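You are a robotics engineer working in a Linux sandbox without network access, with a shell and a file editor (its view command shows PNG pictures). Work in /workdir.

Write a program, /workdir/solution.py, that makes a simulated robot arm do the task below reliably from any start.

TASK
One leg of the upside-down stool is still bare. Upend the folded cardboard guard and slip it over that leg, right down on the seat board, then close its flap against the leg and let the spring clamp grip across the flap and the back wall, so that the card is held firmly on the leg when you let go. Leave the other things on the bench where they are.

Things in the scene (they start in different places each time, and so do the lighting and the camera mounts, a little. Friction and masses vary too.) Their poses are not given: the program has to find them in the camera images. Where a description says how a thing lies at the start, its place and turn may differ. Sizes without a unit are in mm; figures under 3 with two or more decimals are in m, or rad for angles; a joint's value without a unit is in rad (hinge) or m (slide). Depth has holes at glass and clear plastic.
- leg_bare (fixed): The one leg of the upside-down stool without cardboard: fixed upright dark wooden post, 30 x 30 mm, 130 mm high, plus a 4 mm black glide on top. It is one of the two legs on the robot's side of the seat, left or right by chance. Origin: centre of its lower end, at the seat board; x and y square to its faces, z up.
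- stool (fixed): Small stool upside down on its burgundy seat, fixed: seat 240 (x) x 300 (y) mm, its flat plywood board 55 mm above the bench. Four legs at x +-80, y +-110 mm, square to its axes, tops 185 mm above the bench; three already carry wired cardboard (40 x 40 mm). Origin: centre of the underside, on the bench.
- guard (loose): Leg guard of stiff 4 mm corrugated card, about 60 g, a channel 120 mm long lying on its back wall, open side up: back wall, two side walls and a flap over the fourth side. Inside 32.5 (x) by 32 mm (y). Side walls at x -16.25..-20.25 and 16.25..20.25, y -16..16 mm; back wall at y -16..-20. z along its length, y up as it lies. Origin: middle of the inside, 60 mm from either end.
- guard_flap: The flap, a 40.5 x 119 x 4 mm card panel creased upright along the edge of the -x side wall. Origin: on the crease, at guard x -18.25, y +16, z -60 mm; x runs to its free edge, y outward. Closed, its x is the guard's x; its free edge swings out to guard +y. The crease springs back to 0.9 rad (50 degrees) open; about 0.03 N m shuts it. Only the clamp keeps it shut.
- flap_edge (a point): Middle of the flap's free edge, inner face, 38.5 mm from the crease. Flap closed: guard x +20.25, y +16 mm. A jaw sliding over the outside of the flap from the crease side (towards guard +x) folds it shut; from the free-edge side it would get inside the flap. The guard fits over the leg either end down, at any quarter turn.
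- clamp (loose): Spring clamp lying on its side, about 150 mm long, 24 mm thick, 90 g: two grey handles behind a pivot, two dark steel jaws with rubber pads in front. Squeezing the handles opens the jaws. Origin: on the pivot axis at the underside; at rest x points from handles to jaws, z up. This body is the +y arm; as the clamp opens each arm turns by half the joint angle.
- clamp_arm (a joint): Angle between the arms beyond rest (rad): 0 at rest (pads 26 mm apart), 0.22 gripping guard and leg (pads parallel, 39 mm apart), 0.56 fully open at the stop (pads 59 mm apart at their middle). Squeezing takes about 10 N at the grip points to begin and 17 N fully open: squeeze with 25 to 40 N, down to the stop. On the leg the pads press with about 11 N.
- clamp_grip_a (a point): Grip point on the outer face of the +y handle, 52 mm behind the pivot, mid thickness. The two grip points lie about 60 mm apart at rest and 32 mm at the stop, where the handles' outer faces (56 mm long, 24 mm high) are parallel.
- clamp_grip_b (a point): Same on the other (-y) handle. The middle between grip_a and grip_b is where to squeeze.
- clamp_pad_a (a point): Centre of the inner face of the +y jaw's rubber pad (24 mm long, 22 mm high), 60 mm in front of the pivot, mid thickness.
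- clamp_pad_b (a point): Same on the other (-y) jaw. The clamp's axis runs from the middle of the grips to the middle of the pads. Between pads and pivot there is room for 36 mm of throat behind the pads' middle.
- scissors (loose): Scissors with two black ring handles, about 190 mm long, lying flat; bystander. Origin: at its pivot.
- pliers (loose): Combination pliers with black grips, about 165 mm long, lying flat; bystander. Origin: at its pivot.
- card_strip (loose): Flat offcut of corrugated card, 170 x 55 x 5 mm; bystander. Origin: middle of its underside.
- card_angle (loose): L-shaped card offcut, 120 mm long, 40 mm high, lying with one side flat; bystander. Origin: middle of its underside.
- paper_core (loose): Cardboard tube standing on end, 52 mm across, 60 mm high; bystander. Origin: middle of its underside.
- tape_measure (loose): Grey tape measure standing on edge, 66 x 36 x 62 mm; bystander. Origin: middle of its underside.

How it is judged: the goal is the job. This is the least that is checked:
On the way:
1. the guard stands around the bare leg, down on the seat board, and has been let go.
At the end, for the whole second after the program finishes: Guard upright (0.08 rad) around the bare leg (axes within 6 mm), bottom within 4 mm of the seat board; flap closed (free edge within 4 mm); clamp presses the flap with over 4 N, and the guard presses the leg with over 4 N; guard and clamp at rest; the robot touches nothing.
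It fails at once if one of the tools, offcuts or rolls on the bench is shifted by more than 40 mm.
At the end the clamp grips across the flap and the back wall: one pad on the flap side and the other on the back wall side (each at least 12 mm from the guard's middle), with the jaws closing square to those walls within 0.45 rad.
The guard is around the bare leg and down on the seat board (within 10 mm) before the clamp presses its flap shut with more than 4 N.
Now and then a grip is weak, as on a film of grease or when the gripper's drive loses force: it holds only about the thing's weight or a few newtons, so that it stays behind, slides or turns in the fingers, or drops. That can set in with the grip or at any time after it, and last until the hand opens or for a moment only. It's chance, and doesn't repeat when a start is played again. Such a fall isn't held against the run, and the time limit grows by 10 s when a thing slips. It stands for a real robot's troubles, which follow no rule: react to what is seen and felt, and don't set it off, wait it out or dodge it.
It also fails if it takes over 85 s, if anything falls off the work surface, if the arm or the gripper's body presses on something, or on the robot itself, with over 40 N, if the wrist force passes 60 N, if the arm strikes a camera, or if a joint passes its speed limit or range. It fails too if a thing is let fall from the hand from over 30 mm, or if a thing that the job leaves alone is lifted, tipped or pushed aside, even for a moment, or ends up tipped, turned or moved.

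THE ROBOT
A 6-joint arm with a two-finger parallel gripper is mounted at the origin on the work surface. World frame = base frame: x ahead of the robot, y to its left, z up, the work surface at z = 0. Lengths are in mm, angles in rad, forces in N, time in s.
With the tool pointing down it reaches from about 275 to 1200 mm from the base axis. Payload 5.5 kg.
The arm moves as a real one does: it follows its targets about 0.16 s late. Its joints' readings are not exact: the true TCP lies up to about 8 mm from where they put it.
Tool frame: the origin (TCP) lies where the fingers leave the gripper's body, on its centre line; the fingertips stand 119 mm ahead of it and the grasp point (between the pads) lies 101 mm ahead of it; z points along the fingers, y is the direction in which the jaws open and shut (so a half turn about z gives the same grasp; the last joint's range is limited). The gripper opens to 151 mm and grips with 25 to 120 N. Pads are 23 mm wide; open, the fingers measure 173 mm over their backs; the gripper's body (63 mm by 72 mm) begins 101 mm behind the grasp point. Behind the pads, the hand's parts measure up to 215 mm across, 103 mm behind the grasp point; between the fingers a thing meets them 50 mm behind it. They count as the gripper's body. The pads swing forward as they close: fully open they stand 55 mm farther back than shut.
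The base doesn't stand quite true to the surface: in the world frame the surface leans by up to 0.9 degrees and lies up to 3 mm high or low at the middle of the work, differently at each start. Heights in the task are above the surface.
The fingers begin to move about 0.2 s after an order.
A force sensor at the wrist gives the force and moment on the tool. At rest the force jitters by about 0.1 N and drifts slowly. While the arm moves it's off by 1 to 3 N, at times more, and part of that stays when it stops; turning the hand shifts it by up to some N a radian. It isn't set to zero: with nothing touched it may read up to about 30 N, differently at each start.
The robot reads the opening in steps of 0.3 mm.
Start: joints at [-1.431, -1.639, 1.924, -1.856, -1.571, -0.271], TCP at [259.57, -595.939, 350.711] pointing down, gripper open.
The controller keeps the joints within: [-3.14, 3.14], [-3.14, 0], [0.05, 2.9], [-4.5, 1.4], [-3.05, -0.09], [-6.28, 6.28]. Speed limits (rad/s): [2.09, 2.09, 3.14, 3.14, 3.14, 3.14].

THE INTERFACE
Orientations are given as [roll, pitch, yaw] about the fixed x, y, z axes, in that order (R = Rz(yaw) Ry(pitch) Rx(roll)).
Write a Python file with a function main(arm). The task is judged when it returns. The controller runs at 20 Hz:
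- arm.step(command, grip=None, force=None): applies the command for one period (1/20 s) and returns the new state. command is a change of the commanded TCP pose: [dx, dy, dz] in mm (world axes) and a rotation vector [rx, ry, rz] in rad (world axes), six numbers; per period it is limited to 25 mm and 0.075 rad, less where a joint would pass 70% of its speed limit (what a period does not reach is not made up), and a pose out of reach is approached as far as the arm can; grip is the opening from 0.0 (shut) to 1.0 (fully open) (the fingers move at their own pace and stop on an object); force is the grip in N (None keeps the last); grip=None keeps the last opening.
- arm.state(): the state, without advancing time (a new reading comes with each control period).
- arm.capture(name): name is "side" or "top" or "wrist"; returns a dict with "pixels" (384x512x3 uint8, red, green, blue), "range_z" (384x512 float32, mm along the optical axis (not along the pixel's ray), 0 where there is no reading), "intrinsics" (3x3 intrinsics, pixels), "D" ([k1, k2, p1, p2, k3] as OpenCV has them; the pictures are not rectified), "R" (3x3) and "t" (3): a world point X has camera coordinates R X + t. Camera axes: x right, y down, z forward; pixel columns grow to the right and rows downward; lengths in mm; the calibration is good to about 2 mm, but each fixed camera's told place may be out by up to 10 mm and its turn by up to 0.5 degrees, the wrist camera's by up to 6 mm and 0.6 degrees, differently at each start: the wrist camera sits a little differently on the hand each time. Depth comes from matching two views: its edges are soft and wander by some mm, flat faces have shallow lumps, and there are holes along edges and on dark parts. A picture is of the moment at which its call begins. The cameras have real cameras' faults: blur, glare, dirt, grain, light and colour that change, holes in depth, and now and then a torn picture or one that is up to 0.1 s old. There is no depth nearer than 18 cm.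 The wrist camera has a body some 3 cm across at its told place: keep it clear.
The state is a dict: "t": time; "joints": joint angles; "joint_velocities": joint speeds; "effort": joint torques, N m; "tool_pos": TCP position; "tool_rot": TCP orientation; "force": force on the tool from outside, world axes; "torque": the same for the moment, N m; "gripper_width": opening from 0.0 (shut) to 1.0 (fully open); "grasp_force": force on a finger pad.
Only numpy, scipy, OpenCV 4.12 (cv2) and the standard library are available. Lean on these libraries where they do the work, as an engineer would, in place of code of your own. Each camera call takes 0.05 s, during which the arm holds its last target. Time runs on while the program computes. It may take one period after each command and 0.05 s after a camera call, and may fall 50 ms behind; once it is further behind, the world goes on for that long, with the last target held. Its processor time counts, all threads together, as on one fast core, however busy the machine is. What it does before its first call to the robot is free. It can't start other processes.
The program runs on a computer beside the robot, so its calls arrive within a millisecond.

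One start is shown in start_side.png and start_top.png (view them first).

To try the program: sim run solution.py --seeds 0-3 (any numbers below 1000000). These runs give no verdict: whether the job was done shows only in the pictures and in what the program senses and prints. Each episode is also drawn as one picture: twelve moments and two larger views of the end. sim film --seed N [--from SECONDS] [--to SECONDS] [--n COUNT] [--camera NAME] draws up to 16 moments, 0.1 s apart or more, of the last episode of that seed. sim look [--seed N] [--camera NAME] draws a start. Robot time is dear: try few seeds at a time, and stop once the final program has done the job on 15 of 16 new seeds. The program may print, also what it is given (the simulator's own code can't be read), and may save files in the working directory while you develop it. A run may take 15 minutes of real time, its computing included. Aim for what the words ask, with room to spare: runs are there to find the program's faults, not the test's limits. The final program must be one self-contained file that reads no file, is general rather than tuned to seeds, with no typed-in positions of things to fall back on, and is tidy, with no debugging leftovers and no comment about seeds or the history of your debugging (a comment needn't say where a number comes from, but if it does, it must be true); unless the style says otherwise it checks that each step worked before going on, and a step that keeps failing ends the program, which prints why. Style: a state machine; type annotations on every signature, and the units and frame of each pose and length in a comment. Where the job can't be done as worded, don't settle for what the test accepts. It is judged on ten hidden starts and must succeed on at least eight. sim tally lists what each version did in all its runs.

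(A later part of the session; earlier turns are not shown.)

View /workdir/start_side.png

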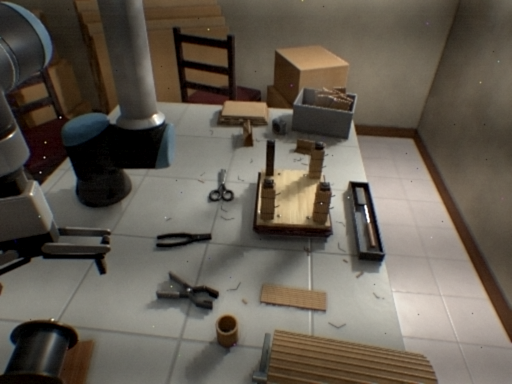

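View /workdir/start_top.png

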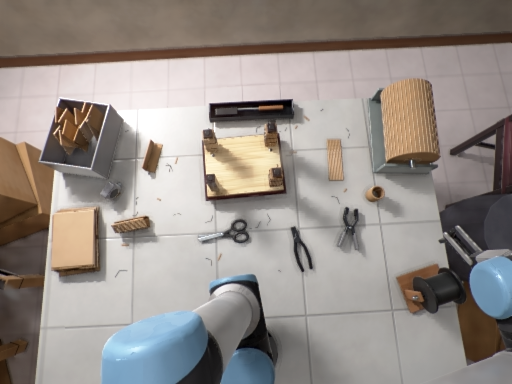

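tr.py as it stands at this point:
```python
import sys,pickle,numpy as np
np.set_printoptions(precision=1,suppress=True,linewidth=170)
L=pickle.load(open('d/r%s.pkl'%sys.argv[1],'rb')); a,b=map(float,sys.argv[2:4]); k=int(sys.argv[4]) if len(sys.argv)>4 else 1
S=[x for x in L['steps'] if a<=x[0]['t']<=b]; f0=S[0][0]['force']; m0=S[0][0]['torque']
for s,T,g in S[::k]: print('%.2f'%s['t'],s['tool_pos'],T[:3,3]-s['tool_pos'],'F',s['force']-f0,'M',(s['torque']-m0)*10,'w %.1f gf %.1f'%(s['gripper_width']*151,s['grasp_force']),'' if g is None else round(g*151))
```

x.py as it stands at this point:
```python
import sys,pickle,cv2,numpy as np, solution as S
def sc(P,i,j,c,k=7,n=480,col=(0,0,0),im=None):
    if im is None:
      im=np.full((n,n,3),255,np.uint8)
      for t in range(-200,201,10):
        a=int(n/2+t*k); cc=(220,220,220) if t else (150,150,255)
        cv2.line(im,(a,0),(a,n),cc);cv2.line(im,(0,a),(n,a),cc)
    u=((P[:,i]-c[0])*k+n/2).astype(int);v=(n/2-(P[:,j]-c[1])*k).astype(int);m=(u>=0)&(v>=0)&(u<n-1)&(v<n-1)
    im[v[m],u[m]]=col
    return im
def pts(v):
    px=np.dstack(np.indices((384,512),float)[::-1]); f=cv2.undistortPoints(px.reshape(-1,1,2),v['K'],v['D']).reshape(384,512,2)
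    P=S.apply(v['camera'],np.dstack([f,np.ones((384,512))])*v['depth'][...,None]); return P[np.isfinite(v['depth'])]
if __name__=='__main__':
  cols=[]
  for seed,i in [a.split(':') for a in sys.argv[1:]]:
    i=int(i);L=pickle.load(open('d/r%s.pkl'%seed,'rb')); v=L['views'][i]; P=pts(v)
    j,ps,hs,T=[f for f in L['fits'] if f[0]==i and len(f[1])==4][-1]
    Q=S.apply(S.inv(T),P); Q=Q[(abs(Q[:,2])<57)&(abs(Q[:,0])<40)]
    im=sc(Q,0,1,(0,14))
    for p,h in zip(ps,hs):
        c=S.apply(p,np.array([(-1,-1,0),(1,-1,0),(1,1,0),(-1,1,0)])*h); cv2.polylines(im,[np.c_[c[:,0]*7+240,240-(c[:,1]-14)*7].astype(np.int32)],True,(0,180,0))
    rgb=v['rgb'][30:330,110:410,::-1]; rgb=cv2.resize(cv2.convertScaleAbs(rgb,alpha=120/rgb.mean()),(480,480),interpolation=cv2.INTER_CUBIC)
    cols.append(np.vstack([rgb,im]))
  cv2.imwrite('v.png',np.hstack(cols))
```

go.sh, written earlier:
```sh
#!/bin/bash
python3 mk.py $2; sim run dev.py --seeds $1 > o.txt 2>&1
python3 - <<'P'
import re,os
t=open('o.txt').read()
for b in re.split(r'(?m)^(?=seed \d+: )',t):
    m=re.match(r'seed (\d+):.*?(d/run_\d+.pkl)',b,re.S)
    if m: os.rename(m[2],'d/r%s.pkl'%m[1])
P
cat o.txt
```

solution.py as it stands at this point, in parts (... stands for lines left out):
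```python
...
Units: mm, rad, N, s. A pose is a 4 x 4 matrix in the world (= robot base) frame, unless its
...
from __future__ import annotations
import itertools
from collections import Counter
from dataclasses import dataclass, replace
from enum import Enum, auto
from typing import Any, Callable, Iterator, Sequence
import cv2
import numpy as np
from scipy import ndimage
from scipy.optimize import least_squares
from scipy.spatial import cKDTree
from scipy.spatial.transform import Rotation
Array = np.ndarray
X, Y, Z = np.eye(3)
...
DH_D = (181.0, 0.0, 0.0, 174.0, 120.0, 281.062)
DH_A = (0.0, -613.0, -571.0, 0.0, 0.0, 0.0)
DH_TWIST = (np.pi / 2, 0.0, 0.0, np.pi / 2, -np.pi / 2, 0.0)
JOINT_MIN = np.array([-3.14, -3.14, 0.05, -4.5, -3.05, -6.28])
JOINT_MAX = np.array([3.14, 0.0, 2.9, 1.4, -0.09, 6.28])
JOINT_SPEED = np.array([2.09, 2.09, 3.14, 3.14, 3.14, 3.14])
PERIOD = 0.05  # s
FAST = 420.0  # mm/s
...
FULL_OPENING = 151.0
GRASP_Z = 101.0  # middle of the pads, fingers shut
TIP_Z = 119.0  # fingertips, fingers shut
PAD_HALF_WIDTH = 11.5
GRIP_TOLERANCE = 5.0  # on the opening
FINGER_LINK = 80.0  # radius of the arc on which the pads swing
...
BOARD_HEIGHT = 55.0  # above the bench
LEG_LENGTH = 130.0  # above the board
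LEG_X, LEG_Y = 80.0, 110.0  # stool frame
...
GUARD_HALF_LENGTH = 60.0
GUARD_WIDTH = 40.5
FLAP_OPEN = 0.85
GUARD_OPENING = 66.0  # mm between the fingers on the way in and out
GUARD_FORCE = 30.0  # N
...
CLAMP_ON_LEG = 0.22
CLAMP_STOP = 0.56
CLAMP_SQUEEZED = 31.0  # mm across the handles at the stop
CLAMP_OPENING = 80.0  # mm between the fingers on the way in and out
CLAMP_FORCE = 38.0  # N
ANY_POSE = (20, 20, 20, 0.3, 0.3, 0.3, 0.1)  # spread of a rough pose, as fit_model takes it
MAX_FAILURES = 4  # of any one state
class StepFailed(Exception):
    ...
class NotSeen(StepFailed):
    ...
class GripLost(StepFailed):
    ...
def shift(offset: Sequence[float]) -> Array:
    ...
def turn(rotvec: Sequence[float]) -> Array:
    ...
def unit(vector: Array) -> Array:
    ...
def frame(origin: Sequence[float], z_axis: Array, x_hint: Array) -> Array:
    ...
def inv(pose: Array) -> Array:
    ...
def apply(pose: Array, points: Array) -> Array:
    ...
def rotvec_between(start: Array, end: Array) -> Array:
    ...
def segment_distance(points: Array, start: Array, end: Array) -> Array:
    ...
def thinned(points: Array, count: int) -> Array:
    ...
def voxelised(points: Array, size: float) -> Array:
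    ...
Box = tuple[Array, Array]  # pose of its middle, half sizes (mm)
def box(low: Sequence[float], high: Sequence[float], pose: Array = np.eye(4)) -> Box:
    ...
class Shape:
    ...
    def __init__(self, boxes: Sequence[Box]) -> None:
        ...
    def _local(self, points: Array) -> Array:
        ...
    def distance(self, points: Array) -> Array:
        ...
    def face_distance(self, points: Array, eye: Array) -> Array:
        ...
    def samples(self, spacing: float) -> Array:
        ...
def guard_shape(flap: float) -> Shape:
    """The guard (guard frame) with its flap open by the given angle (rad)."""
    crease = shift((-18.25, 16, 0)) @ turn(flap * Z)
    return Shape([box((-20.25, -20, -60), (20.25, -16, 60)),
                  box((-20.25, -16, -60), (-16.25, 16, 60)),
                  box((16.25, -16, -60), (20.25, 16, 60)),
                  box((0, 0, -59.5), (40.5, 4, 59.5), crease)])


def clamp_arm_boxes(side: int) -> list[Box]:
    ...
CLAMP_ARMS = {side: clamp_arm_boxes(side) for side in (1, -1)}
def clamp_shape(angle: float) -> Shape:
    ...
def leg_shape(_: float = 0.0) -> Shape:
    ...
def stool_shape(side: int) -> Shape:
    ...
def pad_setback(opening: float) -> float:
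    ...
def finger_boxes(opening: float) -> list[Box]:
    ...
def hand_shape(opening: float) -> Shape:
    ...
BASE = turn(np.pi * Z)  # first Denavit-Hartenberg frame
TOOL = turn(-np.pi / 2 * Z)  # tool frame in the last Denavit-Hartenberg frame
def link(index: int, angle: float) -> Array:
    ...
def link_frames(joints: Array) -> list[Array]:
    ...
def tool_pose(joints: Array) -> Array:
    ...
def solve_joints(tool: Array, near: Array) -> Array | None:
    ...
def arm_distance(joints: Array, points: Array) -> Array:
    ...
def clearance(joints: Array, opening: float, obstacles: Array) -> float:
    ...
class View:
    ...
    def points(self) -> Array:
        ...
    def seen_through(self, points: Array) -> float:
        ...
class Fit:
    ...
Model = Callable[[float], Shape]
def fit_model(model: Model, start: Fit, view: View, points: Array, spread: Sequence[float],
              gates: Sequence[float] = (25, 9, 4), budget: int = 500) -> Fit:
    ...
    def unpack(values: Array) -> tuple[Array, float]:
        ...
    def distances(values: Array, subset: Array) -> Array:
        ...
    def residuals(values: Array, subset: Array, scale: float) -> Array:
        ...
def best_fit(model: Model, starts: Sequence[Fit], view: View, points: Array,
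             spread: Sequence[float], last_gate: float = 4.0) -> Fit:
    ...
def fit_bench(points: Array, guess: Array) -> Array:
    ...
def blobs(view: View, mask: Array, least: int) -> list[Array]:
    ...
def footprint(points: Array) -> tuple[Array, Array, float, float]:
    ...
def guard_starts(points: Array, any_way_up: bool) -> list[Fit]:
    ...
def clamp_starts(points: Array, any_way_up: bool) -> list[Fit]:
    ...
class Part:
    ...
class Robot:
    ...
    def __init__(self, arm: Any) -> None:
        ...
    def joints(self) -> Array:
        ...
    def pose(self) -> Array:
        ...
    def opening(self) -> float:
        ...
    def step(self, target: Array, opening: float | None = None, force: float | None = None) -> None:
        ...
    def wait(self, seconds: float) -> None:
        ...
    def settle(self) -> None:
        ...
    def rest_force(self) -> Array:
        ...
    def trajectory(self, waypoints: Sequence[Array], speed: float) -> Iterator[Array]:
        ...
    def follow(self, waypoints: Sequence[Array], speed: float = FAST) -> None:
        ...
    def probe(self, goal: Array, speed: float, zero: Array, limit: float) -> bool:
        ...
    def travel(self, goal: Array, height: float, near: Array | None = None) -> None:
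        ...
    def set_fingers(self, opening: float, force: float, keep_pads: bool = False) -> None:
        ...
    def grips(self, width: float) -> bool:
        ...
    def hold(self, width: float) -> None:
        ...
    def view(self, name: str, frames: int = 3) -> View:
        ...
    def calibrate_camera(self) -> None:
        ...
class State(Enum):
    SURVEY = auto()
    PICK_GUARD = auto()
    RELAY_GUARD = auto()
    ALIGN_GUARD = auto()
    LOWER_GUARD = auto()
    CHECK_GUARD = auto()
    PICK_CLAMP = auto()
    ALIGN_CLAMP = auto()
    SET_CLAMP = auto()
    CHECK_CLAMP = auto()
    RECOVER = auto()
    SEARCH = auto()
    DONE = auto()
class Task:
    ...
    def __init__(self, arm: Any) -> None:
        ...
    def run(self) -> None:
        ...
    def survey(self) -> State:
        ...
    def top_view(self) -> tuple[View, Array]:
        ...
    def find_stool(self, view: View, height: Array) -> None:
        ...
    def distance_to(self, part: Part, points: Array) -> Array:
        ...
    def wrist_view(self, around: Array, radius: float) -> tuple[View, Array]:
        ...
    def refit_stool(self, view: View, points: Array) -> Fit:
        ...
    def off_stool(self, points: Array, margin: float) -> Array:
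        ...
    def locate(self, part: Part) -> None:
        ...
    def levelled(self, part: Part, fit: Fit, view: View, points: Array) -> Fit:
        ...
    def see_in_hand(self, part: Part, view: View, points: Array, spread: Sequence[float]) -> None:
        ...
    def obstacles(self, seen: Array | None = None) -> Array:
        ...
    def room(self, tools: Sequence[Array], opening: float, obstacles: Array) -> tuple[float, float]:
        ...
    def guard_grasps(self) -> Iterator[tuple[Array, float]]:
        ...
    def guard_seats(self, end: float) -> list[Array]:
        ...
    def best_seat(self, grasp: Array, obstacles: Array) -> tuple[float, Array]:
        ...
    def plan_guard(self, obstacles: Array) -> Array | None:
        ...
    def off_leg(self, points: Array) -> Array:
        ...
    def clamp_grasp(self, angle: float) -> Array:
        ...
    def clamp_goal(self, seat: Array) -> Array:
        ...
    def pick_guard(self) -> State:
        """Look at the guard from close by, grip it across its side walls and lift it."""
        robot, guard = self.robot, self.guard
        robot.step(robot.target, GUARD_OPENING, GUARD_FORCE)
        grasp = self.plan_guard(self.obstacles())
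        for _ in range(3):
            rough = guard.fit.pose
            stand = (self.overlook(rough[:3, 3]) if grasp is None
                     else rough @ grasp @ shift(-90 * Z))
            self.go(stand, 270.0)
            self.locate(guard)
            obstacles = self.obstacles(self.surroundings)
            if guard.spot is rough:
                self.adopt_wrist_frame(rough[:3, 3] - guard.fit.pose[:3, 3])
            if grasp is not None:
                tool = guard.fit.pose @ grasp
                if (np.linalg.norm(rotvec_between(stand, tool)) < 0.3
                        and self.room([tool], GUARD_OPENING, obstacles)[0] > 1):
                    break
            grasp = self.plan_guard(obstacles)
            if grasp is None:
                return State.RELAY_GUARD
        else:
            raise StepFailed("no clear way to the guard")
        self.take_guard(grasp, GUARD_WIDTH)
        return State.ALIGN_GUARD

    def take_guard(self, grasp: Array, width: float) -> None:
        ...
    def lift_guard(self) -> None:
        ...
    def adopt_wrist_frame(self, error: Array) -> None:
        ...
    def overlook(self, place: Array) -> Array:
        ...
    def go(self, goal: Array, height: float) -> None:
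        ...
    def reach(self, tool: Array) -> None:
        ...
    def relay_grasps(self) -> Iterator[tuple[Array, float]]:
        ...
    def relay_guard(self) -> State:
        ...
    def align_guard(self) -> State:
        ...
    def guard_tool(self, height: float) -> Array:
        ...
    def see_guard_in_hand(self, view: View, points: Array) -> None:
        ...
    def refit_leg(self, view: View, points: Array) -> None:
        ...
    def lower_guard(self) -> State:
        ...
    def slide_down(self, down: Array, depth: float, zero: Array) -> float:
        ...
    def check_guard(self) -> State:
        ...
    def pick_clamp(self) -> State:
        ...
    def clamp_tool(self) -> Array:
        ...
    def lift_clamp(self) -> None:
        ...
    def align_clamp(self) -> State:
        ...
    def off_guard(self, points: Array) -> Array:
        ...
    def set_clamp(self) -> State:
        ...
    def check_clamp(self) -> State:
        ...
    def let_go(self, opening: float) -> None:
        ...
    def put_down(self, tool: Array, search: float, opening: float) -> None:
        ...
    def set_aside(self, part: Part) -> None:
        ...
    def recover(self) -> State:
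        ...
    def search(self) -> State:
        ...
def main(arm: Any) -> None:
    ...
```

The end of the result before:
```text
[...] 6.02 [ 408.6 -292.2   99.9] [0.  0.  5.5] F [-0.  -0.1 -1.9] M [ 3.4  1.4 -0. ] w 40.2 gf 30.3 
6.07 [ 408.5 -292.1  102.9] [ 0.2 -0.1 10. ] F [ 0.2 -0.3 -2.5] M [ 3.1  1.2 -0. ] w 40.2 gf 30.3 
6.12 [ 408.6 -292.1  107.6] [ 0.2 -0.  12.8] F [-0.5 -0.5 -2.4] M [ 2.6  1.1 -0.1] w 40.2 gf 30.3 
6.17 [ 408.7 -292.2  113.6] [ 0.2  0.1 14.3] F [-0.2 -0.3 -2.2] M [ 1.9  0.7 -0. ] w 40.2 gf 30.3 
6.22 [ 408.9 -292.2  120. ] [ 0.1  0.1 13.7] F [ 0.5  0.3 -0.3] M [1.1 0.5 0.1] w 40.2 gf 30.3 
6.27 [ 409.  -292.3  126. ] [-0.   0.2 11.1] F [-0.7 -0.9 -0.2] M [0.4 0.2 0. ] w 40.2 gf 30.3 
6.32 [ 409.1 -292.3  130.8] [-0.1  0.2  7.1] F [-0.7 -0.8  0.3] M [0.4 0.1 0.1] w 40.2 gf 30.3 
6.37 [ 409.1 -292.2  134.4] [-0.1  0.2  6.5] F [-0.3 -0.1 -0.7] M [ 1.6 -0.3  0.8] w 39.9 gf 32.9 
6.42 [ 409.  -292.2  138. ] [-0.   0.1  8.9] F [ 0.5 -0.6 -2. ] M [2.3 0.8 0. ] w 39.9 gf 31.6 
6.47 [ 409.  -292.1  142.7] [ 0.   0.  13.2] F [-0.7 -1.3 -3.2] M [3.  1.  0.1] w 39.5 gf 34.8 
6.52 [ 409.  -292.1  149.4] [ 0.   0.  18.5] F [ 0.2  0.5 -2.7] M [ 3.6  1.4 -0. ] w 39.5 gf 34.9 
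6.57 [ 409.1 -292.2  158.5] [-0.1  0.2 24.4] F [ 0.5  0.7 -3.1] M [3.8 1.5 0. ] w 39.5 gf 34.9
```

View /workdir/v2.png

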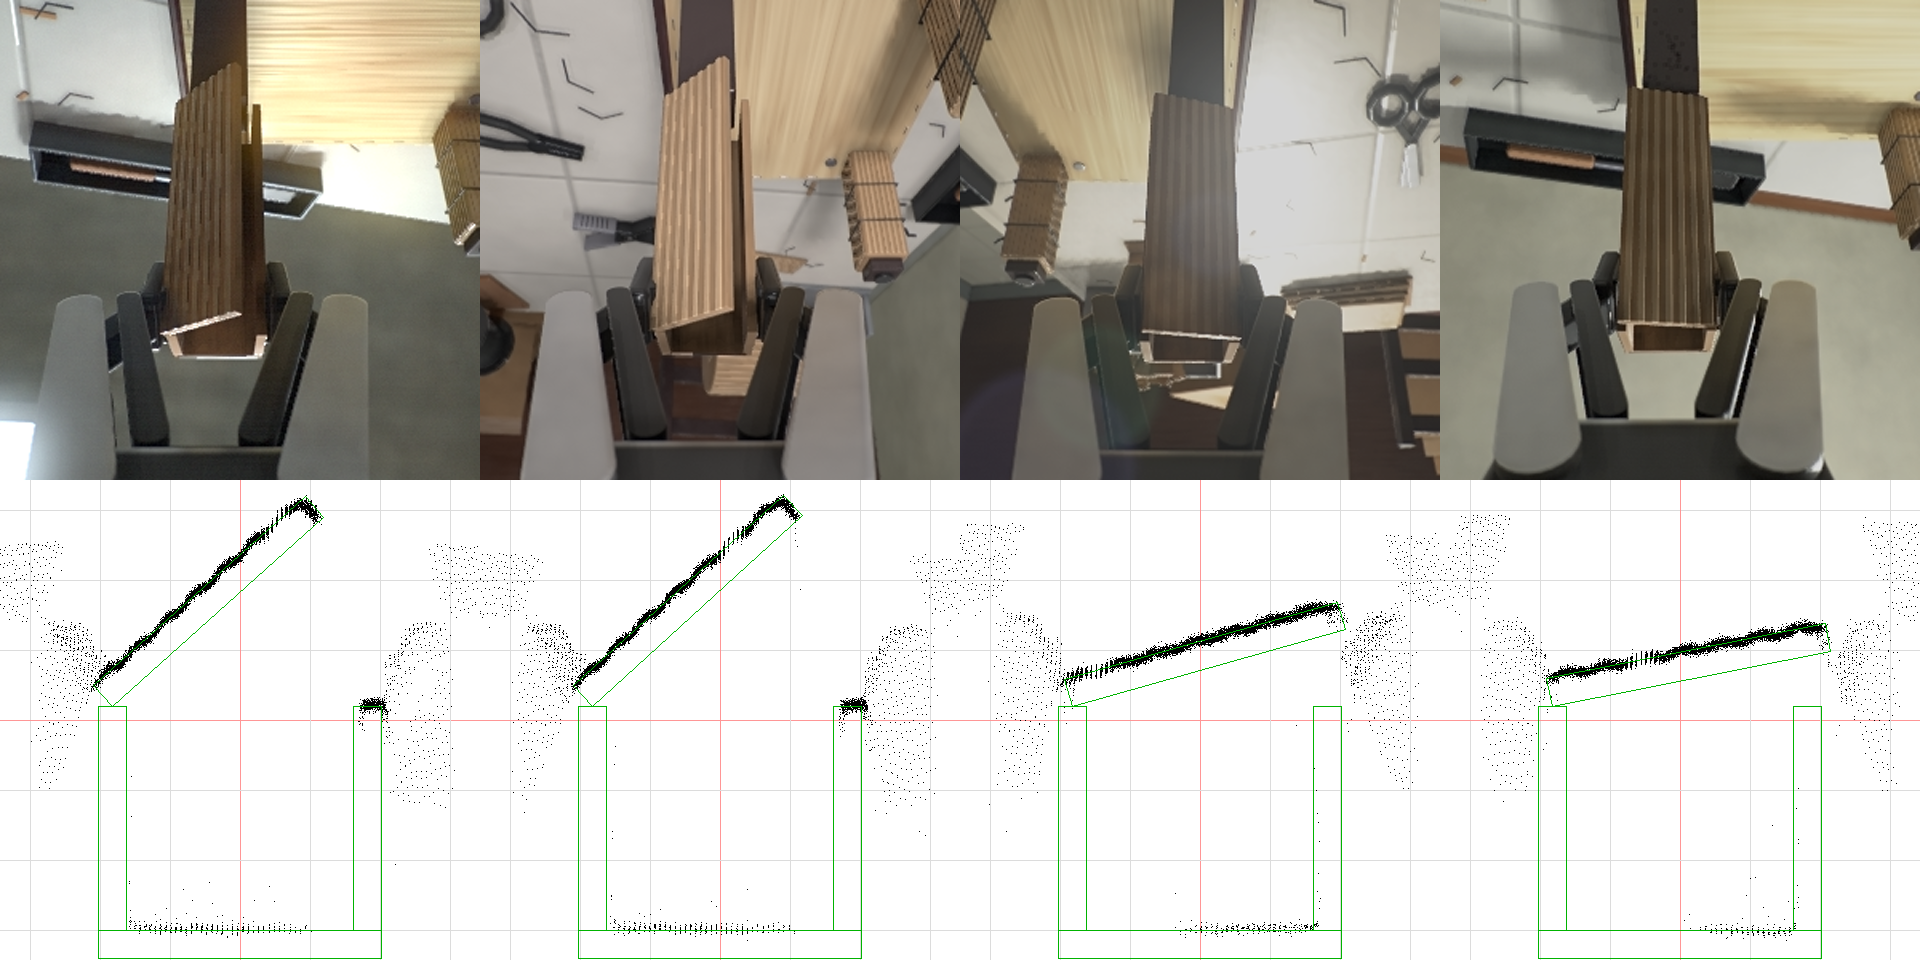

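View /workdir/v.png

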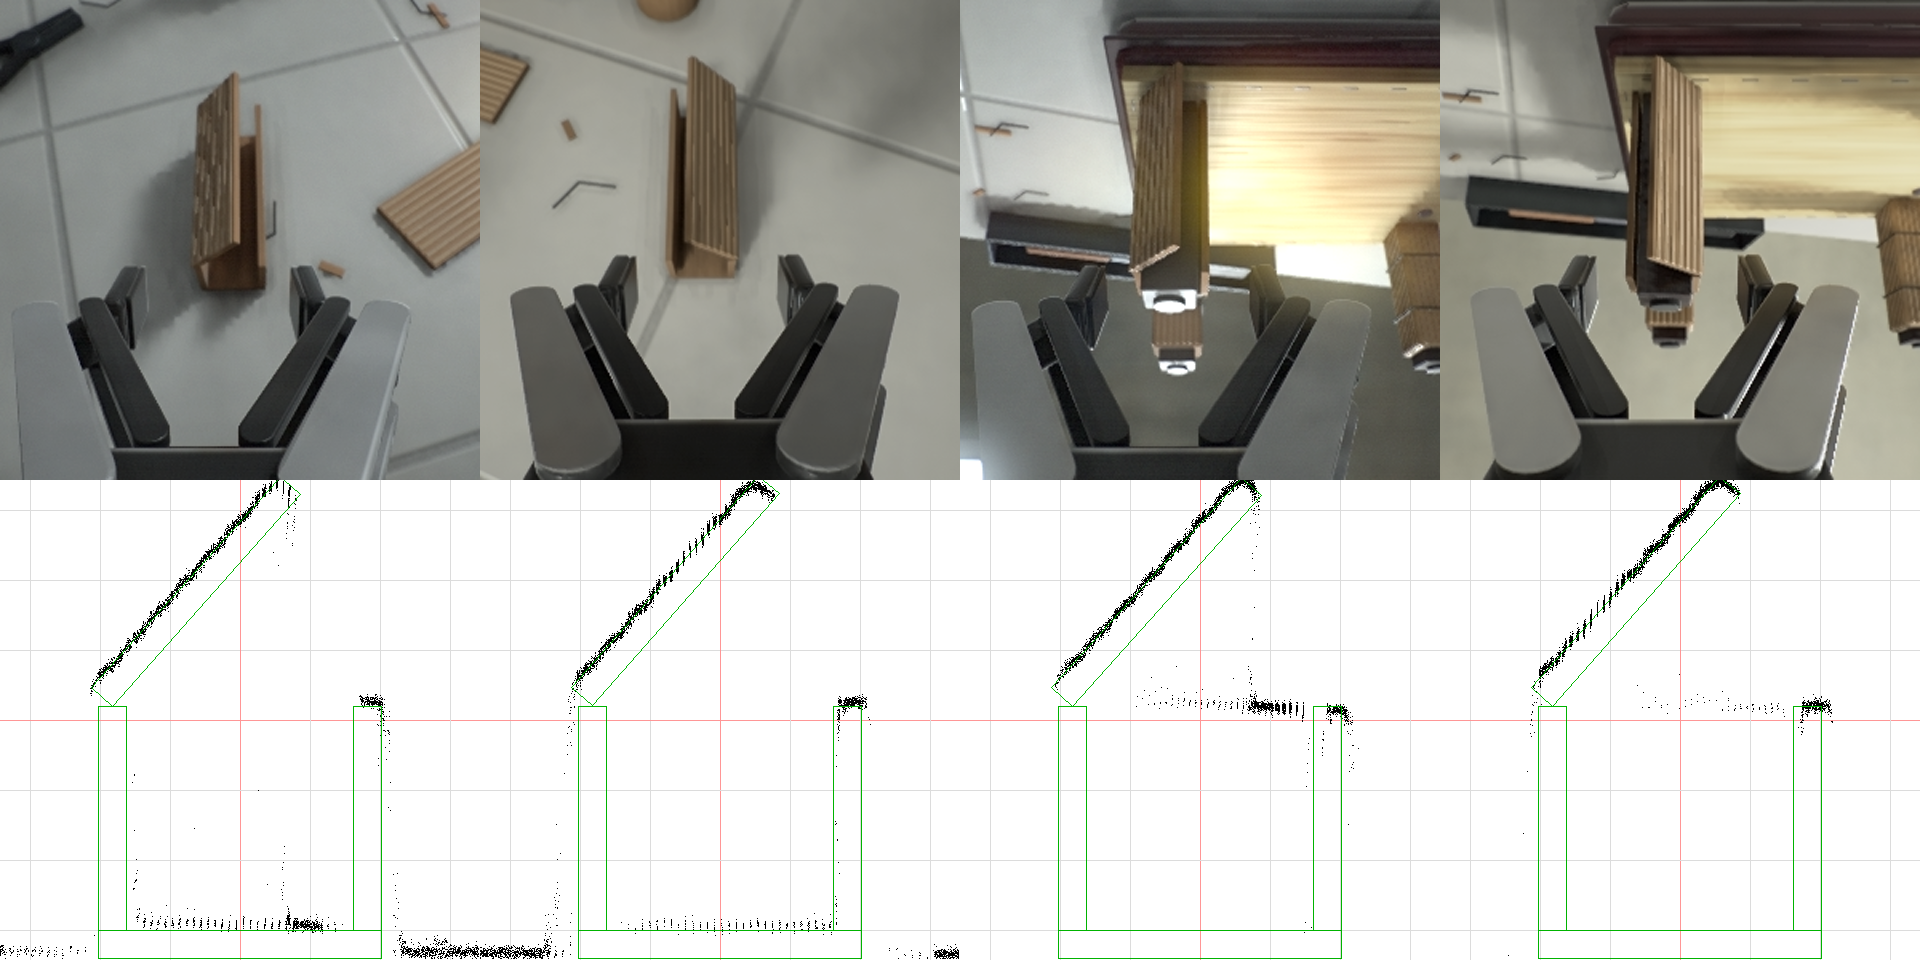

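```bash
cd /workdir; sim film --seed 4 --from 5.5 --to 7.0 --n 12 --camera wrist; python3 tr.py 2 11.2 13 2; python3 tr.py 1 6.3 8 2
```

```text
picture: /workdir/pics/part_0_4.png
11.23 [462.6 427.3  92.9] [ 0.7 -0.9 -1.1] F [0. 0. 0.] M [0. 0. 0.] w 66.0 gf 0.0 
11.33 [463.1 426.7  92.2] [ 0.2 -0.2 -0.3] F [-0.2  0.2  0. ] M [-0. -0.  0.] w 66.0 gf 0.0 
11.43 [463.2 426.5  91.9] [ 0.1 -0.1 -0.1] F [0.1 0.5 0.3] M [-0.1  0.   0.1] w 66.0 gf 0.0 0
11.53 [463.3 426.5  91.9] [ 0. -0. -0.] F [0.  0.1 0.2] M [-0. -0. -0.] w 66.0 gf 0.0 0
11.63 [463.3 426.4  91.9] [ 0. -0. -0.] F [-0.1  0.1  0.1] M [-0.  0. -0.] w 51.7 gf 0.0 0
11.73 [463.5 426.6  92.2] [-0.2 -0.1 -0.3] F [-0.5  1.3  4.9] M [-8.2 -4.8  0.1] w 40.5 gf 29.7 0
11.83 [463.5 426.6  92.2] [-0.2 -0.2 -0.4] F [-0.8  0.9  5.7] M [-10.1  -4.1  -1.1] w 40.5 gf 29.6 0
11.93 [463.4 426.5  92.6] [-0.2 -0.1  1.8] F [0.7 0.6 0.7] M [-0.2 -1.1  1. ] w 40.5 gf 30.2 
12.03 [463.1 426.2  96.8] [ 0.1  0.1 10. ] F [ 0.2 -0.  -2.2] M [3.1 2.1 0. ] w 40.2 gf 30.2 
12.13 [463.1 426.1 107.6] [ 0.  -0.1 14.2] F [ 1.   0.4 -2.3] M [1.9 1.4 0. ] w 40.2 gf 30.1 
12.23 [463.2 426.2 120.1] [-0.1 -0.2 10.9] F [ 1.9 -0.9  0.5] M [ 0.4  0.3 -0. ] w 40.2 gf 30.1 
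12.33 [463.2 426.2 128.4] [-0.1 -0.2  6.5] F [ 0.8  0.4 -0.4] M [1.6 0.9 0.3] w 40.2 gf 30.1 
12.43 [462.9 425.9 136.7] [ 0.1  0.1 13.2] F [ 0.2  0.6 -2.2] M [3.2 2.1 0. ] w 40.2 gf 30.1 
12.53 [462.9 425.8 152.7] [ 0.1  0.1 24.2] F [ 0.5 -0.4 -4.2] M [3.7 2.5 0. ] w 40.2 gf 30.1 
12.63 [463.1 426.  179.4] [-0.1 -0.1 36.5] F [-0.  -1.2 -1.8] M [3.5 2.5 0. ] w 40.2 gf 30.2 
12.73 [463.5 426.5 215.5] [-0.5 -0.5 42.3] F [ 2.4 -0.1 -0.5] M [2.3 1.5 0.1] w 40.2 gf 30.2 
12.83 [463.9 426.8 255.9] [-0.8 -0.8 44. ] F [1.  2.4 0.3] M [1.8 1.2 0.1] w 40.2 gf 30.2 
12.93 [464.5 426.4 296.8] [ 1.  -3.1 41.8] F [-1.   1.5  0.3] M [ 1.7  1.5 -0.3] w 40.2 gf 30.2 
6.30 [ 479.5 -436.1   88.6] [ 0.1  0.3 -0.3] F [0. 0. 0.] M [0. 0. 0.] w 66.0 gf 0.0 
6.40 [ 479.5 -435.9   88.4] [ 0.   0.1 -0.1] F [-0.2  0.   0.4] M [ 0.  -0.   0.1] w 66.0 gf 0.0 0
6.50 [ 479.6 -435.8   88.3] [ 0.  0. -0.] F [-0.1 -0.1  0.3] M [-0.  -0.1 -0.1] w 66.0 gf 0.0 0
6.60 [ 479.6 -435.8   88.3] [ 0.  0. -0.] F [0.1 0.1 0.1] M [-0.1  0.  -0.1] w 51.7 gf 0.0 0
6.70 [ 479.7 -435.9   88.6] [-0.2  0.1 -0.3] F [0.1 0.2 4.4] M [11.1 -3.7  0. ] w 39.9 gf 30.1 0
6.80 [ 479.7 -435.9   88.6] [-0.2  0.1 -0.3] F [ 0.5 -0.1  4.9] M [11.8 -5.8 -1.7] w 39.9 gf 30.1 0
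6.90 [ 479.6 -435.8   88.9] [-0.   0.   1.9] F [-0.  -0.3 -1.5] M [-3.2  1.   0. ] w 39.9 gf 30.3 
7.00 [ 479.5 -435.6   93.4] [ 0.3 -0.3 10. ] F [-0.1 -0.3 -1.9] M [-3.5  1.2  0. ] w 39.9 gf 30.3 
7.10 [ 479.7 -435.8  104.2] [ 0.3 -0.2 14.1] F [-0.5  0.5 -0.4] M [-2.2  0.7  0. ] w 39.9 gf 30.3 
7.20 [ 480.  -436.1  116.5] [ 0.1  0.  10.9] F [-0.7  0.3 -0.1] M [-0.6  0.2 -0.1] w 39.9 gf 30.3 
7.30 [ 480.2 -436.2  124.8] [-0.   0.2  6.5] F [ 0.1 -1.2 -1. ] M [-2.   0.4 -0.2] w 39.9 gf 30.3 
7.40 [ 480.1 -436.   133.2] [ 0.1 -0.1 13.1] F [-0.1 -0.8 -2. ] M [-3.9  1.1 -0.1] w 39.9 gf 30.3 
7.50 [ 480.  -435.9  149.3] [ 0.1 -0.2 24. ] F [ 0.2 -1.  -1.2] M [-4.4  1.3 -0.1] w 39.9 gf 30.4 
7.60 [ 480.1 -436.1  176. ] [ 0.   0.1 36.3] F [-0.3 -0.  -3. ] M [-4.4  1.3  0. ] w 39.9 gf 30.4 
7.70 [ 480.4 -436.6  212.2] [-0.2  0.6 42.1] F [-0.5 -1.5 -0.4] M [-2.8  0.8 -0. ] w 39.9 gf 30.4 
7.80 [ 480.5 -437.   252.5] [-0.4  1.  43.8] F [-1.5 -0.9  1.9] M [-2.2  0.7 -0.1] w 39.9 gf 30.4 
7.90 [ 480.7 -437.   293.6] [ 0.   2.2 42.1] F [-0.8 -0.6  1. ] M [-1.5  0.5 -0.1] w 39.9 gf 30.4 
8.00 [ 481.8 -434.5  330.5] [ 1.8  6.5 33.6] F [-1.4 -0.3  2.1] M [-1.   0.6 -0.1] w 39.9 gf 30.4
```

View /workdir/pics/part_0_4.png

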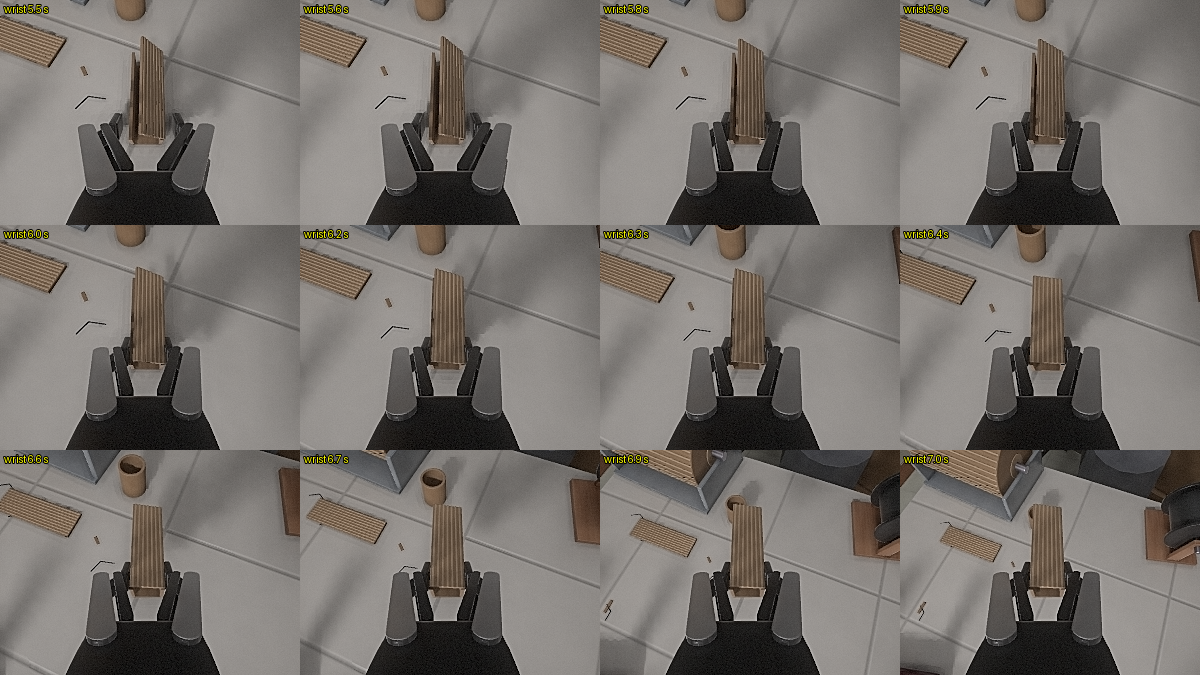

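```bash
cd /workdir; cat > y.py <<'E'
from x import *
np.set_printoptions(precision=2,suppress=True,linewidth=170)
def mk(t,L=40.5):
    def g(flap):
        crease = S.shift((-18.25, 16, 0)) @ S.turn(flap * S.Z)
        return S.Shape([S.box((-20.25, -20, -60), (20.25, -16, 60)),S.box((-20.25, -16, -60), (-16.25, 16, 60)),S.box((16.25, -16, -60), (20.25, 16, 60)),S.box((0, 0, -59.5), (L, t, 59.5), crease)])
    return g
for seed,i in ((0,4),(1,4),(3,4),(5,4),(2,5),(4,4)):
    L=pickle.load(open('d/r%s.pkl'%seed,'rb')); v=L['views'][i]; P=pts(v)
    j,ps,hs,T=[f for f in L['fits'] if f[0]==i and len(f[1])==4][-1]
    V=S.View(v['depth'],None,v['camera'],v['K'],v['D']); fl=np.arctan2(ps[3][1,0],ps[3][0,0])
    P=P[S.Shape(S.finger_boxes(v['w'])).distance(S.apply(S.inv(v['tool']),P))>2.5]
    s=np.sign(T[2,2]); out=[]
    for t in (4,4.6,5,5.4):
        f=S.fit_model(mk(t),S.Fit(T,fl),V,P,(3,10,10,.2,.03,.005,.2),(6,3,2),2000); h=S.inv(v['tool'])@f.pose
        out.append('%.1f: top %.2f bot %.2f j %.2f|'%(t,S.apply(h,np.array([0,0,40*s]))[1]*s,S.apply(h,np.array([0,0,-60*s]))[1]*s,f.joint))
    print(seed,*out)
E
python3 y.py
```

```text
0 4.0: top -0.30 bot -1.50 j 0.74| 4.6: top 0.33 bot -1.20 j 0.73| 5.0: top 0.84 bot -1.03 j 0.73| 5.4: top 1.38 bot -0.67 j 0.72|
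1 4.0: top -0.53 bot -1.29 j 0.73| 4.6: top 0.09 bot -0.95 j 0.72| 5.0: top 0.58 bot -0.79 j 0.72| 5.4: top 1.04 bot -0.60 j 0.71|
3 4.0: top -0.54 bot -1.19 j 0.73| 4.6: top 0.15 bot -0.93 j 0.73| 5.0: top 0.59 bot -0.43 j 0.72| 5.4: top 1.10 bot -0.31 j 0.72|
5 4.0: top -0.54 bot -0.99 j 0.74| 4.6: top 0.05 bot -0.61 j 0.74| 5.0: top 0.41 bot -0.49 j 0.73| 5.4: top 0.95 bot -0.24 j 0.73|
2 4.0: top -0.54 bot -3.26 j 0.27| 4.6: top -0.19 bot -3.06 j 0.27| 5.0: top -0.10 bot -2.97 j 0.26| 5.4: top -0.17 bot -2.77 j 0.26|
4 4.0: top -1.26 bot -1.48 j 0.19| 4.6: top -0.83 bot -1.30 j 0.19| 5.0: top -0.69 bot -1.43 j 0.18| 5.4: top -0.71 bot -1.37 j 0.19|
```

```bash
cd /workdir; python3 - <<'E'
s=open('solution.py').read()
s=s.replace("box((0, 0, -59.5), (40.5, 4, 59.5), crease)])","box((0, 0, -59.5), (40.5, 4.6, 59.5), crease)])  # with its ribs")
s=s.replace('''            grasp = self.plan_guard(obstacles)
            if grasp is None:''','''            print("replan", grasp is not None and self.room([tool], GUARD_OPENING, obstacles))
            grasp = self.plan_guard(obstacles)
            if grasp is None:''')
open('solution.py','w').write(s)
E
cat > probe.py <<'E'
def setup(T):
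    sd=T.slide_down
    def slide(down,depth,zero):
        r=T.robot; r.settle(); st=r.target; ax=T.leg[:3,:3]@T.seat[:3,0]; res={}
        for sg in (1,-1):
            for i in range(0 if sg>0 else 1,8):
                r.step(shift(sg*ax*i*0.4)@st); r.wait(0.15); f=(r.rest_force()-zero)@ax
                res[round(sg*i*0.4,1)]=f
                if -sg*f>2.5: break
            r.step(st); r.wait(0.2)
        h=T.guard.held.pose; b=apply(h,np.array([0,0,-60*T.seat[2,2]]))
        print('  PROBE',' '.join('%.1f:%.1f'%kv for kv in sorted(res.items())),' held bottom %.2f'%(b[1]*np.sign(h[1,0])),'sign',np.sign(h[1,0]),'flap %.2f'%T.guard.held.joint)
        return sd(down,depth,zero)
    T.slide_down=slide
E
./go.sh 6-11 probe.py | grep -v "fit \|d/run\|drawn"
```

```text
seed 6: ran (39.08 s, 1.88 s of it while the program computed)
  peaks (forces smoothed over 0.04 s; joint_speed as a share of its limit): {'wrist_N': 17.07, 'joint_speed': 0.47}
  printed:
      0.0 s  SURVEY
      0.9 s  PICK_GUARD
      7.5 s  ALIGN_GUARD
     12.0 s  LOWER_GUARD
      PROBE -2.8:4.5 -2.4:2.4 -2.0:0.6 -1.6:0.2 -1.2:0.4 -0.8:0.3 -0.4:0.2 0.0:0.1 0.4:-0.6 0.8:-2.8  held bottom -1.13 sign 1.0 flap 0.71
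     21.2 s  CHECK_GUARD
     21.7 s  PICK_CLAMP
     28.4 s  ALIGN_CLAMP
     33.1 s  SET_CLAMP
     36.3 s  CHECK_CLAMP
    FINAL 1.0323663092977782 0.5349162162184665 -1.2364722055095037 0.22875314282617387 [ 1.  0. -0.]
    Done: the guard is clamped on the leg.
    cam [-0.52  2.53 -5.03] top [-1.98 -1.49  0.54] t 37.2333
seed 7: ran (40.8 s, 1.9 s of it while the program computed)
  peaks (forces smoothed over 0.04 s; joint_speed as a share of its limit): {'wrist_N': 9.01, 'joint_speed': 0.37}
  printed:
      0.0 s  SURVEY
      0.9 s  PICK_GUARD
      7.7 s  ALIGN_GUARD
     12.6 s  LOWER_GUARD
      PROBE -2.8:1.9 -2.4:0.0 -2.0:-0.4 -1.6:-0.3 -1.2:-0.3 -0.8:-0.4 -0.4:-0.5 0.0:-0.5 0.4:-2.4 0.8:-4.3  held bottom -1.40 sign 1.0 flap 0.71
     21.9 s  CHECK_GUARD
     22.5 s  PICK_CLAMP
     30.2 s  ALIGN_CLAMP
     34.8 s  SET_CLAMP
     38.0 s  CHECK_CLAMP
    FINAL -0.11780140873634792 -0.07343206160497878 -1.2030140301055674 0.21529903554535088 [ 1.  0. -0.]
    Done: the guard is clamped on the leg.
    cam [-0.49 -0.56 -4.7 ] top [ 2.67 -0.56  5.72] t 39.0083
seed 8: ran (47.91 s, 1.86 s of it while the program computed)
  peaks (forces smoothed over 0.04 s; joint_speed as a share of its limit): {'wrist_N': 9.36, 'joint_speed': 0.47}
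  printed:
      0.0 s  SURVEY
      1.0 s  PICK_GUARD
      8.9 s  ALIGN_GUARD
     13.6 s  LOWER_GUARD
      PROBE -2.4:3.7 -2.0:2.1 -1.6:0.5 -1.2:0.4 -0.8:0.4 -0.4:0.1 0.0:0.1 0.4:0.1 0.8:-0.8 1.2:-2.2 1.6:-3.7  held bottom -3.05 sign -1.0 flap 0.29
     26.8 s  CHECK_GUARD
     27.6 s  PICK_CLAMP
     35.2 s  ALIGN_CLAMP
     41.9 s  SET_CLAMP
     45.1 s  CHECK_CLAMP
    FINAL 0.7095301192075354 -0.1203852908179166 0.29169859618354366 0.2227294467992756 [ 1.    0.04 -0.  ]
    Done: the guard is clamped on the leg.
    cam [-2.06 -0.94 -3.57] top [5.41 2.64 5.4 ] t 46.1
seed 9: ran (39.48 s, 1.73 s of it while the program computed)
  peaks (forces smoothed over 0.04 s; joint_speed as a share of its limit): {'wrist_N': 14.85, 'joint_speed': 0.47}
  printed:
      0.0 s  SURVEY
      0.9 s  PICK_GUARD
      7.8 s  ALIGN_GUARD
     12.4 s  LOWER_GUARD
      PROBE -2.8:4.4 -2.4:2.2 -2.0:-0.0 -1.6:-0.1 -1.2:-0.1 -0.8:0.1 -0.4:-0.0 0.0:-0.0 0.4:-0.8 0.8:-2.9  held bottom -0.73 sign 1.0 flap 0.71
     21.7 s  CHECK_GUARD
     22.3 s  PICK_CLAMP
     29.1 s  ALIGN_CLAMP
     33.6 s  SET_CLAMP
     36.8 s  CHECK_CLAMP
    FINAL 3.2503705930960436 0.06026349790888086 -0.36128647357277544 0.22671825278077132 [1.   0.01 0.  ]
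    Done: the guard is clamped on the leg.
    cam [ 0.52  3.33 -3.94] top [18.37  4.48 10.57] t 37.7833
seed 10: ran (39.97 s, 1.32 s of it while the program computed)
  peaks (forces smoothed over 0.04 s; joint_speed as a share of its limit): {'wrist_N': 9.67, 'joint_speed': 0.46}
  printed:
      0.0 s  SURVEY
      0.8 s  PICK_GUARD
      6.3 s  ALIGN_GUARD
     10.9 s  LOWER_GUARD
      PROBE -2.4:3.3 -2.0:1.1 -1.6:0.2 -1.2:0.2 -0.8:0.3 -0.4:0.1 0.0:0.0 0.4:-0.1 0.8:-1.4 1.2:-3.4  held bottom -1.20 sign -1.0 flap 0.16
     21.7 s  CHECK_GUARD
     22.6 s  PICK_CLAMP
     29.9 s  ALIGN_CLAMP
     34.1 s  SET_CLAMP
     37.3 s  CHECK_CLAMP
    FINAL 0.5415426296974104 -0.14438401074682172 0.6369174903053327 0.21937107955270585 [ 1.    0.04 -0.01]
    Done: the guard is clamped on the leg.
    cam [-3.91 -3.48  0.36] top [ 3.95 -2.68 -1.2 ] t 38.2833
seed 11: ran (47.01 s, 1.66 s of it while the program computed)
  peaks (forces smoothed over 0.04 s; joint_speed as a share of its limit): {'wrist_N': 9.94, 'joint_speed': 0.34}
  printed:
      0.0 s  SURVEY
      0.9 s  PICK_GUARD
      8.5 s  ALIGN_GUARD
     13.6 s  LOWER_GUARD
      PROBE -2.8:3.5 -2.4:2.4 -2.0:1.2 -1.6:0.1 -1.2:0.2 -0.8:0.1 -0.4:0.2 0.0:-0.1 0.4:-0.1 0.8:-1.0 1.2:-2.1 1.6:-3.4  held bottom -2.64 sign -1.0 flap 0.38
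     27.0 s  CHECK_GUARD
     27.6 s  PICK_CLAMP
     34.7 s  ALIGN_CLAMP
     41.1 s  SET_CLAMP
     44.3 s  CHECK_CLAMP
    FINAL 0.7919675919031235 -0.12720573028637983 0.3464552313468001 0.2321850442755385 [ 1.    0.03 -0.  ]
    Done: the guard is clamped on the leg.
    cam [-5.45  3.29 -0.86] top [-5.92 10.57  5.07] t 45.2667
6 run
```

```bash
cd /workdir; python3 tr.py 8 19.5 26.5 4;  python3 tr.py 6 17.3 20.7 3
```

```text
19.52 [479.4  70.1 339.5] [ 0.1 -0.2  0.1] F [0. 0. 0.] M [0. 0. 0.] w 39.9 gf 30.6 
19.73 [479.4  70.  339.4] [ 0.  -0.1  0.1] F [-0.4  0.4  0.1] M [1.3 0.4 1.1] w 39.9 gf 30.6 
19.93 [479.4  69.7 339.4] [ 0.1 -0.2  0.2] F [-1.3  1.5  0.5] M [5.9 2.3 4.7] w 39.9 gf 30.6 
20.12 [479.5  69.6 339.4] [ 0.1 -0.5  0.2] F [-1.6  2.1  0.5] M [8.1 2.9 6.4] w 39.9 gf 30.7 
20.32 [479.5  69.4 339.4] [ 0.1 -0.3  0.2] F [-2.1  2.8  0.9] M [12.   4.3  9.5] w 39.9 gf 30.8 
20.52 [479.4  70.  339.4] [-0.1  0.7  0.2] F [-0.6 -0.1 -0.3] M [0.7 0.3 0.5] w 39.9 gf 30.6 
20.73 [479.3  70.7 339.5] [-0.   0.4  0.1] F [-0.1 -0.6 -0.3] M [-1.8 -0.5 -1.5] w 39.9 gf 30.6 
20.93 [479.2  71.1 339.5] [0.  0.  0.1] F [-0.1 -0.4 -0.1] M [-1.9 -0.7 -1.6] w 39.9 gf 30.6 
21.12 [479.2  71.3 339.5] [-0.   0.2  0.1] F [-0.4 -0.7 -0.2] M [-2.  -0.7 -1.5] w 39.9 gf 30.6 
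21.32 [479.2  71.5 339.5] [0.  0.  0.1] F [-0.1 -0.9 -0.3] M [-1.9 -0.9 -1.6] w 39.9 gf 30.6 
21.52 [479.1  71.8 339.5] [0.  0.1 0.1] F [ 0.1 -0.7 -0.5] M [-1.8 -0.7 -1.5] w 39.9 gf 30.6 
21.73 [479.1  71.9 339.5] [0.  0.  0.1] F [-0.1 -0.8 -0.5] M [-2.  -0.8 -1.6] w 39.9 gf 30.6 
21.93 [479.   72.2 339.5] [0.  0.1 0.1] F [-0.  -1.  -0.4] M [-2.1 -0.9 -1.6] w 39.9 gf 30.6 
22.12 [479.   72.3 339.5] [-0.   0.3  0.1] F [ 0.  -1.6 -0.3] M [-3.4 -1.4 -2.7] w 39.9 gf 30.6 
22.32 [479.   72.5 339.5] [0.  0.1 0.1] F [ 0.8 -2.4 -0.8] M [-7.4 -2.5 -5.6] w 39.9 gf 30.6 
22.52 [478.9  72.7 339.5] [-0.   0.4  0.1] F [ 1.3 -3.1 -1.3] M [-10.8  -3.4  -8. ] w 39.9 gf 30.5 
22.73 [478.9  72.9 339.5] [0.  0.2 0.1] F [ 1.7 -4.  -1.4] M [-12.8  -4.2  -9.5] w 39.9 gf 30.6 
22.93 [479.2  71.5 339.5] [ 0.2 -0.8  0.1] F [-0.1 -0.8  0. ] M [-1.7 -0.5 -1.4] w 39.9 gf 30.8 
23.12 [479.3  70.7 337.9] [-0.1 -0.1 -3.8] F [-0.2 -0.4  0.9] M [-1.7 -0.7 -1.4] w 39.9 gf 30.8 
23.32 [479.2  70.6 328.6] [-0.1 -0.1 -5.5] F [-0.7 -1.6 -1. ] M [-1.7 -0.5 -1.4] w 39.9 gf 30.8 
23.52 [479.   70.4 317.8] [-0.1 -0.1 -5.7] F [ 0.2 -1.  -0.8] M [-1.7 -0.5 -1.4] w 39.9 gf 30.8 
23.73 [478.9  70.3 306.8] [-0.1 -0.1 -5.7] F [-0.4 -0.1 -0. ] M [-0.3 -0.2 -0.3] w 39.9 gf 30.8 
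23.93 [478.7  70.3 295.8] [-0.1 -0.1 -5.7] F [-0.3 -0.2 -0.4] M [ 1.8 -0.4  1.2] w 39.9 gf 30.9 
24.12 [478.6  70.2 284.8] [-0.1 -0.2 -5.7] F [-0.4  0.1  0.8] M [ 4.1 -0.6  2.9] w 39.9 gf 30.9 
24.32 [478.5  70.1 273.8] [-0.1 -0.2 -5.7] F [-1.2  1.3  1. ] M [ 6.4 -0.9  4.6] w 39.9 gf 31.0 
24.52 [478.3  70.  262.8] [-0.1 -0.2 -5.7] F [-0.2  2.1  1.3] M [ 8.9 -1.3  6.4] w 39.9 gf 31.0 
24.73 [478.2  69.9 251.8] [-0.1 -0.3 -5.7] F [-0.7  2.6  0.4] M [11.4 -1.5  8.2] w 39.9 gf 31.1 
24.93 [478.   69.9 240.8] [-0.1 -0.3 -5.7] F [-1.   3.1  1.4] M [13.3 -1.8  9.6] w 39.9 gf 31.2 
25.12 [477.9  69.8 229.8] [-0.1 -0.3 -5.7] F [-0.6  3.2  0.8] M [14.6 -1.8 10.5] w 39.9 gf 31.3 
25.32 [477.7  69.9 221.6] [ 0.  -0.3 -2.1] F [-0.2  3.6  1. ] M [13.6 -1.5  9.7] w 39.9 gf 31.3 
25.52 [477.6  70.  219. ] [ 0.1 -0.3 -0.7] F [-0.8  4.   1.2] M [14.  -1.8 10. ] w 39.9 gf 31.3 
25.73 [477.7  70.1 217.8] [-0.  -0.2 -0.7] F [-2.2  3.1  5. ] M [16.2 -7.2 10.6] w 39.9 gf 31.6 
25.93 [477.8  70.2 217.8] [-0.1 -0.1 -0. ] F [-1.8  2.3  3.3] M [10.8 -4.3  7.1] w 39.9 gf 31.3 66
26.12 [477.7  70.1 217.8] [0. 0. 0.] F [-0.6 -0.8  0.5] M [-1.5 -1.7 -1.5] w 62.3 gf 0.0 66
26.32 [477.7  70.  217.8] [ 0.  0. -0.] F [-0.2 -0.6  0.2] M [-1.5 -1.9 -1.4] w 66.0 gf 0.0 
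17.32 [572.2 144.4 342.7] [-0.3 -0.  -0.1] F [0. 0. 0.] M [0. 0. 0.] w 39.9 gf 30.7 
17.48 [573.3 144.3 342.6] [ 1.5 -0.1 -0. ] F [-4.1  0.7  1.4] M [ -3.5  15.6 -11.7] w 39.9 gf 30.9 
17.62 [574.5 144.2 342.5] [ 0.3 -0.   0.1] F [-4.5  0.7  1.7] M [ -3.9  15.7 -11.9] w 39.9 gf 30.9 
17.77 [574.7 144.2 339.1] [-0.1 -0.1 -4.7] F [-3.9  0.3  2.7] M [ -4.1  15.6 -11.9] w 39.9 gf 30.9 
17.93 [574.7 144.1 331.7] [-0.1 -0.1 -5.6] F [-4.3 -0.6  2.3] M [ -3.9  15.7 -12. ] w 39.9 gf 30.9 
18.07 [574.5 144.1 323.6] [-0.  -0.1 -5.7] F [-4.4 -0.   2.9] M [ -3.9  16.7 -12.6] w 39.9 gf 30.9 
18.23 [574.4 144.  315.3] [-0.  -0.1 -5.7] F [-5.3  0.2  2. ] M [ -4.5  18.2 -13.6] w 39.9 gf 30.9 
18.38 [574.3 143.9 307.1] [ 0.  -0.  -5.7] F [-5.7  0.5  2.3] M [ -4.7  19.9 -14.6] w 39.9 gf 30.9 
18.52 [574.2 143.9 298.8] [ 0.  -0.  -5.7] F [-5.6  1.6  3.3] M [ -5.3  21.4 -15.7] w 39.9 gf 31.0 
18.68 [574.1 143.8 290.5] [ 0.1 -0.  -5.7] F [-6.  -0.1  3.4] M [ -5.7  23.1 -16.9] w 39.9 gf 31.0 
18.82 [574.  143.7 282.3] [ 0.1 -0.  -5.6] F [-6.9  1.   3.1] M [ -6.1  24.8 -18. ] w 39.9 gf 31.0 
18.98 [573.9 143.6 274. ] [ 0.1 -0.  -5.6] F [-7.4  0.4  4. ] M [ -6.8  26.4 -19.2] w 39.9 gf 31.0 
19.12 [573.7 143.6 265.7] [ 0.2 -0.  -5.6] F [-8.4  0.1  4. ] M [ -7.1  27.9 -19.9] w 39.9 gf 31.1 
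19.27 [573.6 143.5 257.5] [ 0.2 -0.  -5.6] F [-7.9  0.3  3.3] M [ -7.4  28.7 -20.5] w 39.9 gf 31.1 
19.43 [573.4 143.4 249.2] [ 0.2 -0.  -5.6] F [-7.9  0.1  4.4] M [ -7.6  28.9 -20.7] w 39.9 gf 31.1 
19.57 [573.3 143.4 240.9] [ 0.2 -0.  -5.6] F [-8.1  0.5  4.9] M [ -7.9  30.  -21.4] w 39.9 gf 31.1 
19.73 [573.1 143.3 232.7] [ 0.2 -0.  -5.6] F [-7.9  1.   4.6] M [ -7.7  30.5 -22. ] w 39.9 gf 31.2 
19.88 [573.  143.3 225.9] [ 0.3  0.  -2.8] F [-7.1  0.9  3.1] M [ -6.7  28.7 -20.8] w 39.9 gf 31.1 
20.02 [572.9 143.2 222.9] [ 0.3  0.  -0.9] F [-8.3  1.1  4.2] M [ -7.3  29.9 -21.5] w 39.9 gf 31.2 
20.18 [573.  143.2 222.4] [-0.1 -0.   0.1] F [-12.5   4.3  16.3] M [-30.1  49.4 -34.4] w 39.9 gf 32.4 66
20.32 [572.9 143.3 222.5] [ 0.1 -0.  -0.1] F [-8.5  2.7  8.3] M [-13.9  32.2 -22.6] w 39.9 gf 31.6 66
20.48 [573.  143.2 222.4] [-0. -0.  0.] F [-4.4  0.9  2.9] M [ -5.1  15.7 -11.9] w 62.0 gf 0.0 66
20.62 [573.  143.2 222.4] [-0.  0.  0.] F [-4.5  0.5  2.8] M [ -5.2  15.7 -11.9] w 66.0 gf 0.0 66
```

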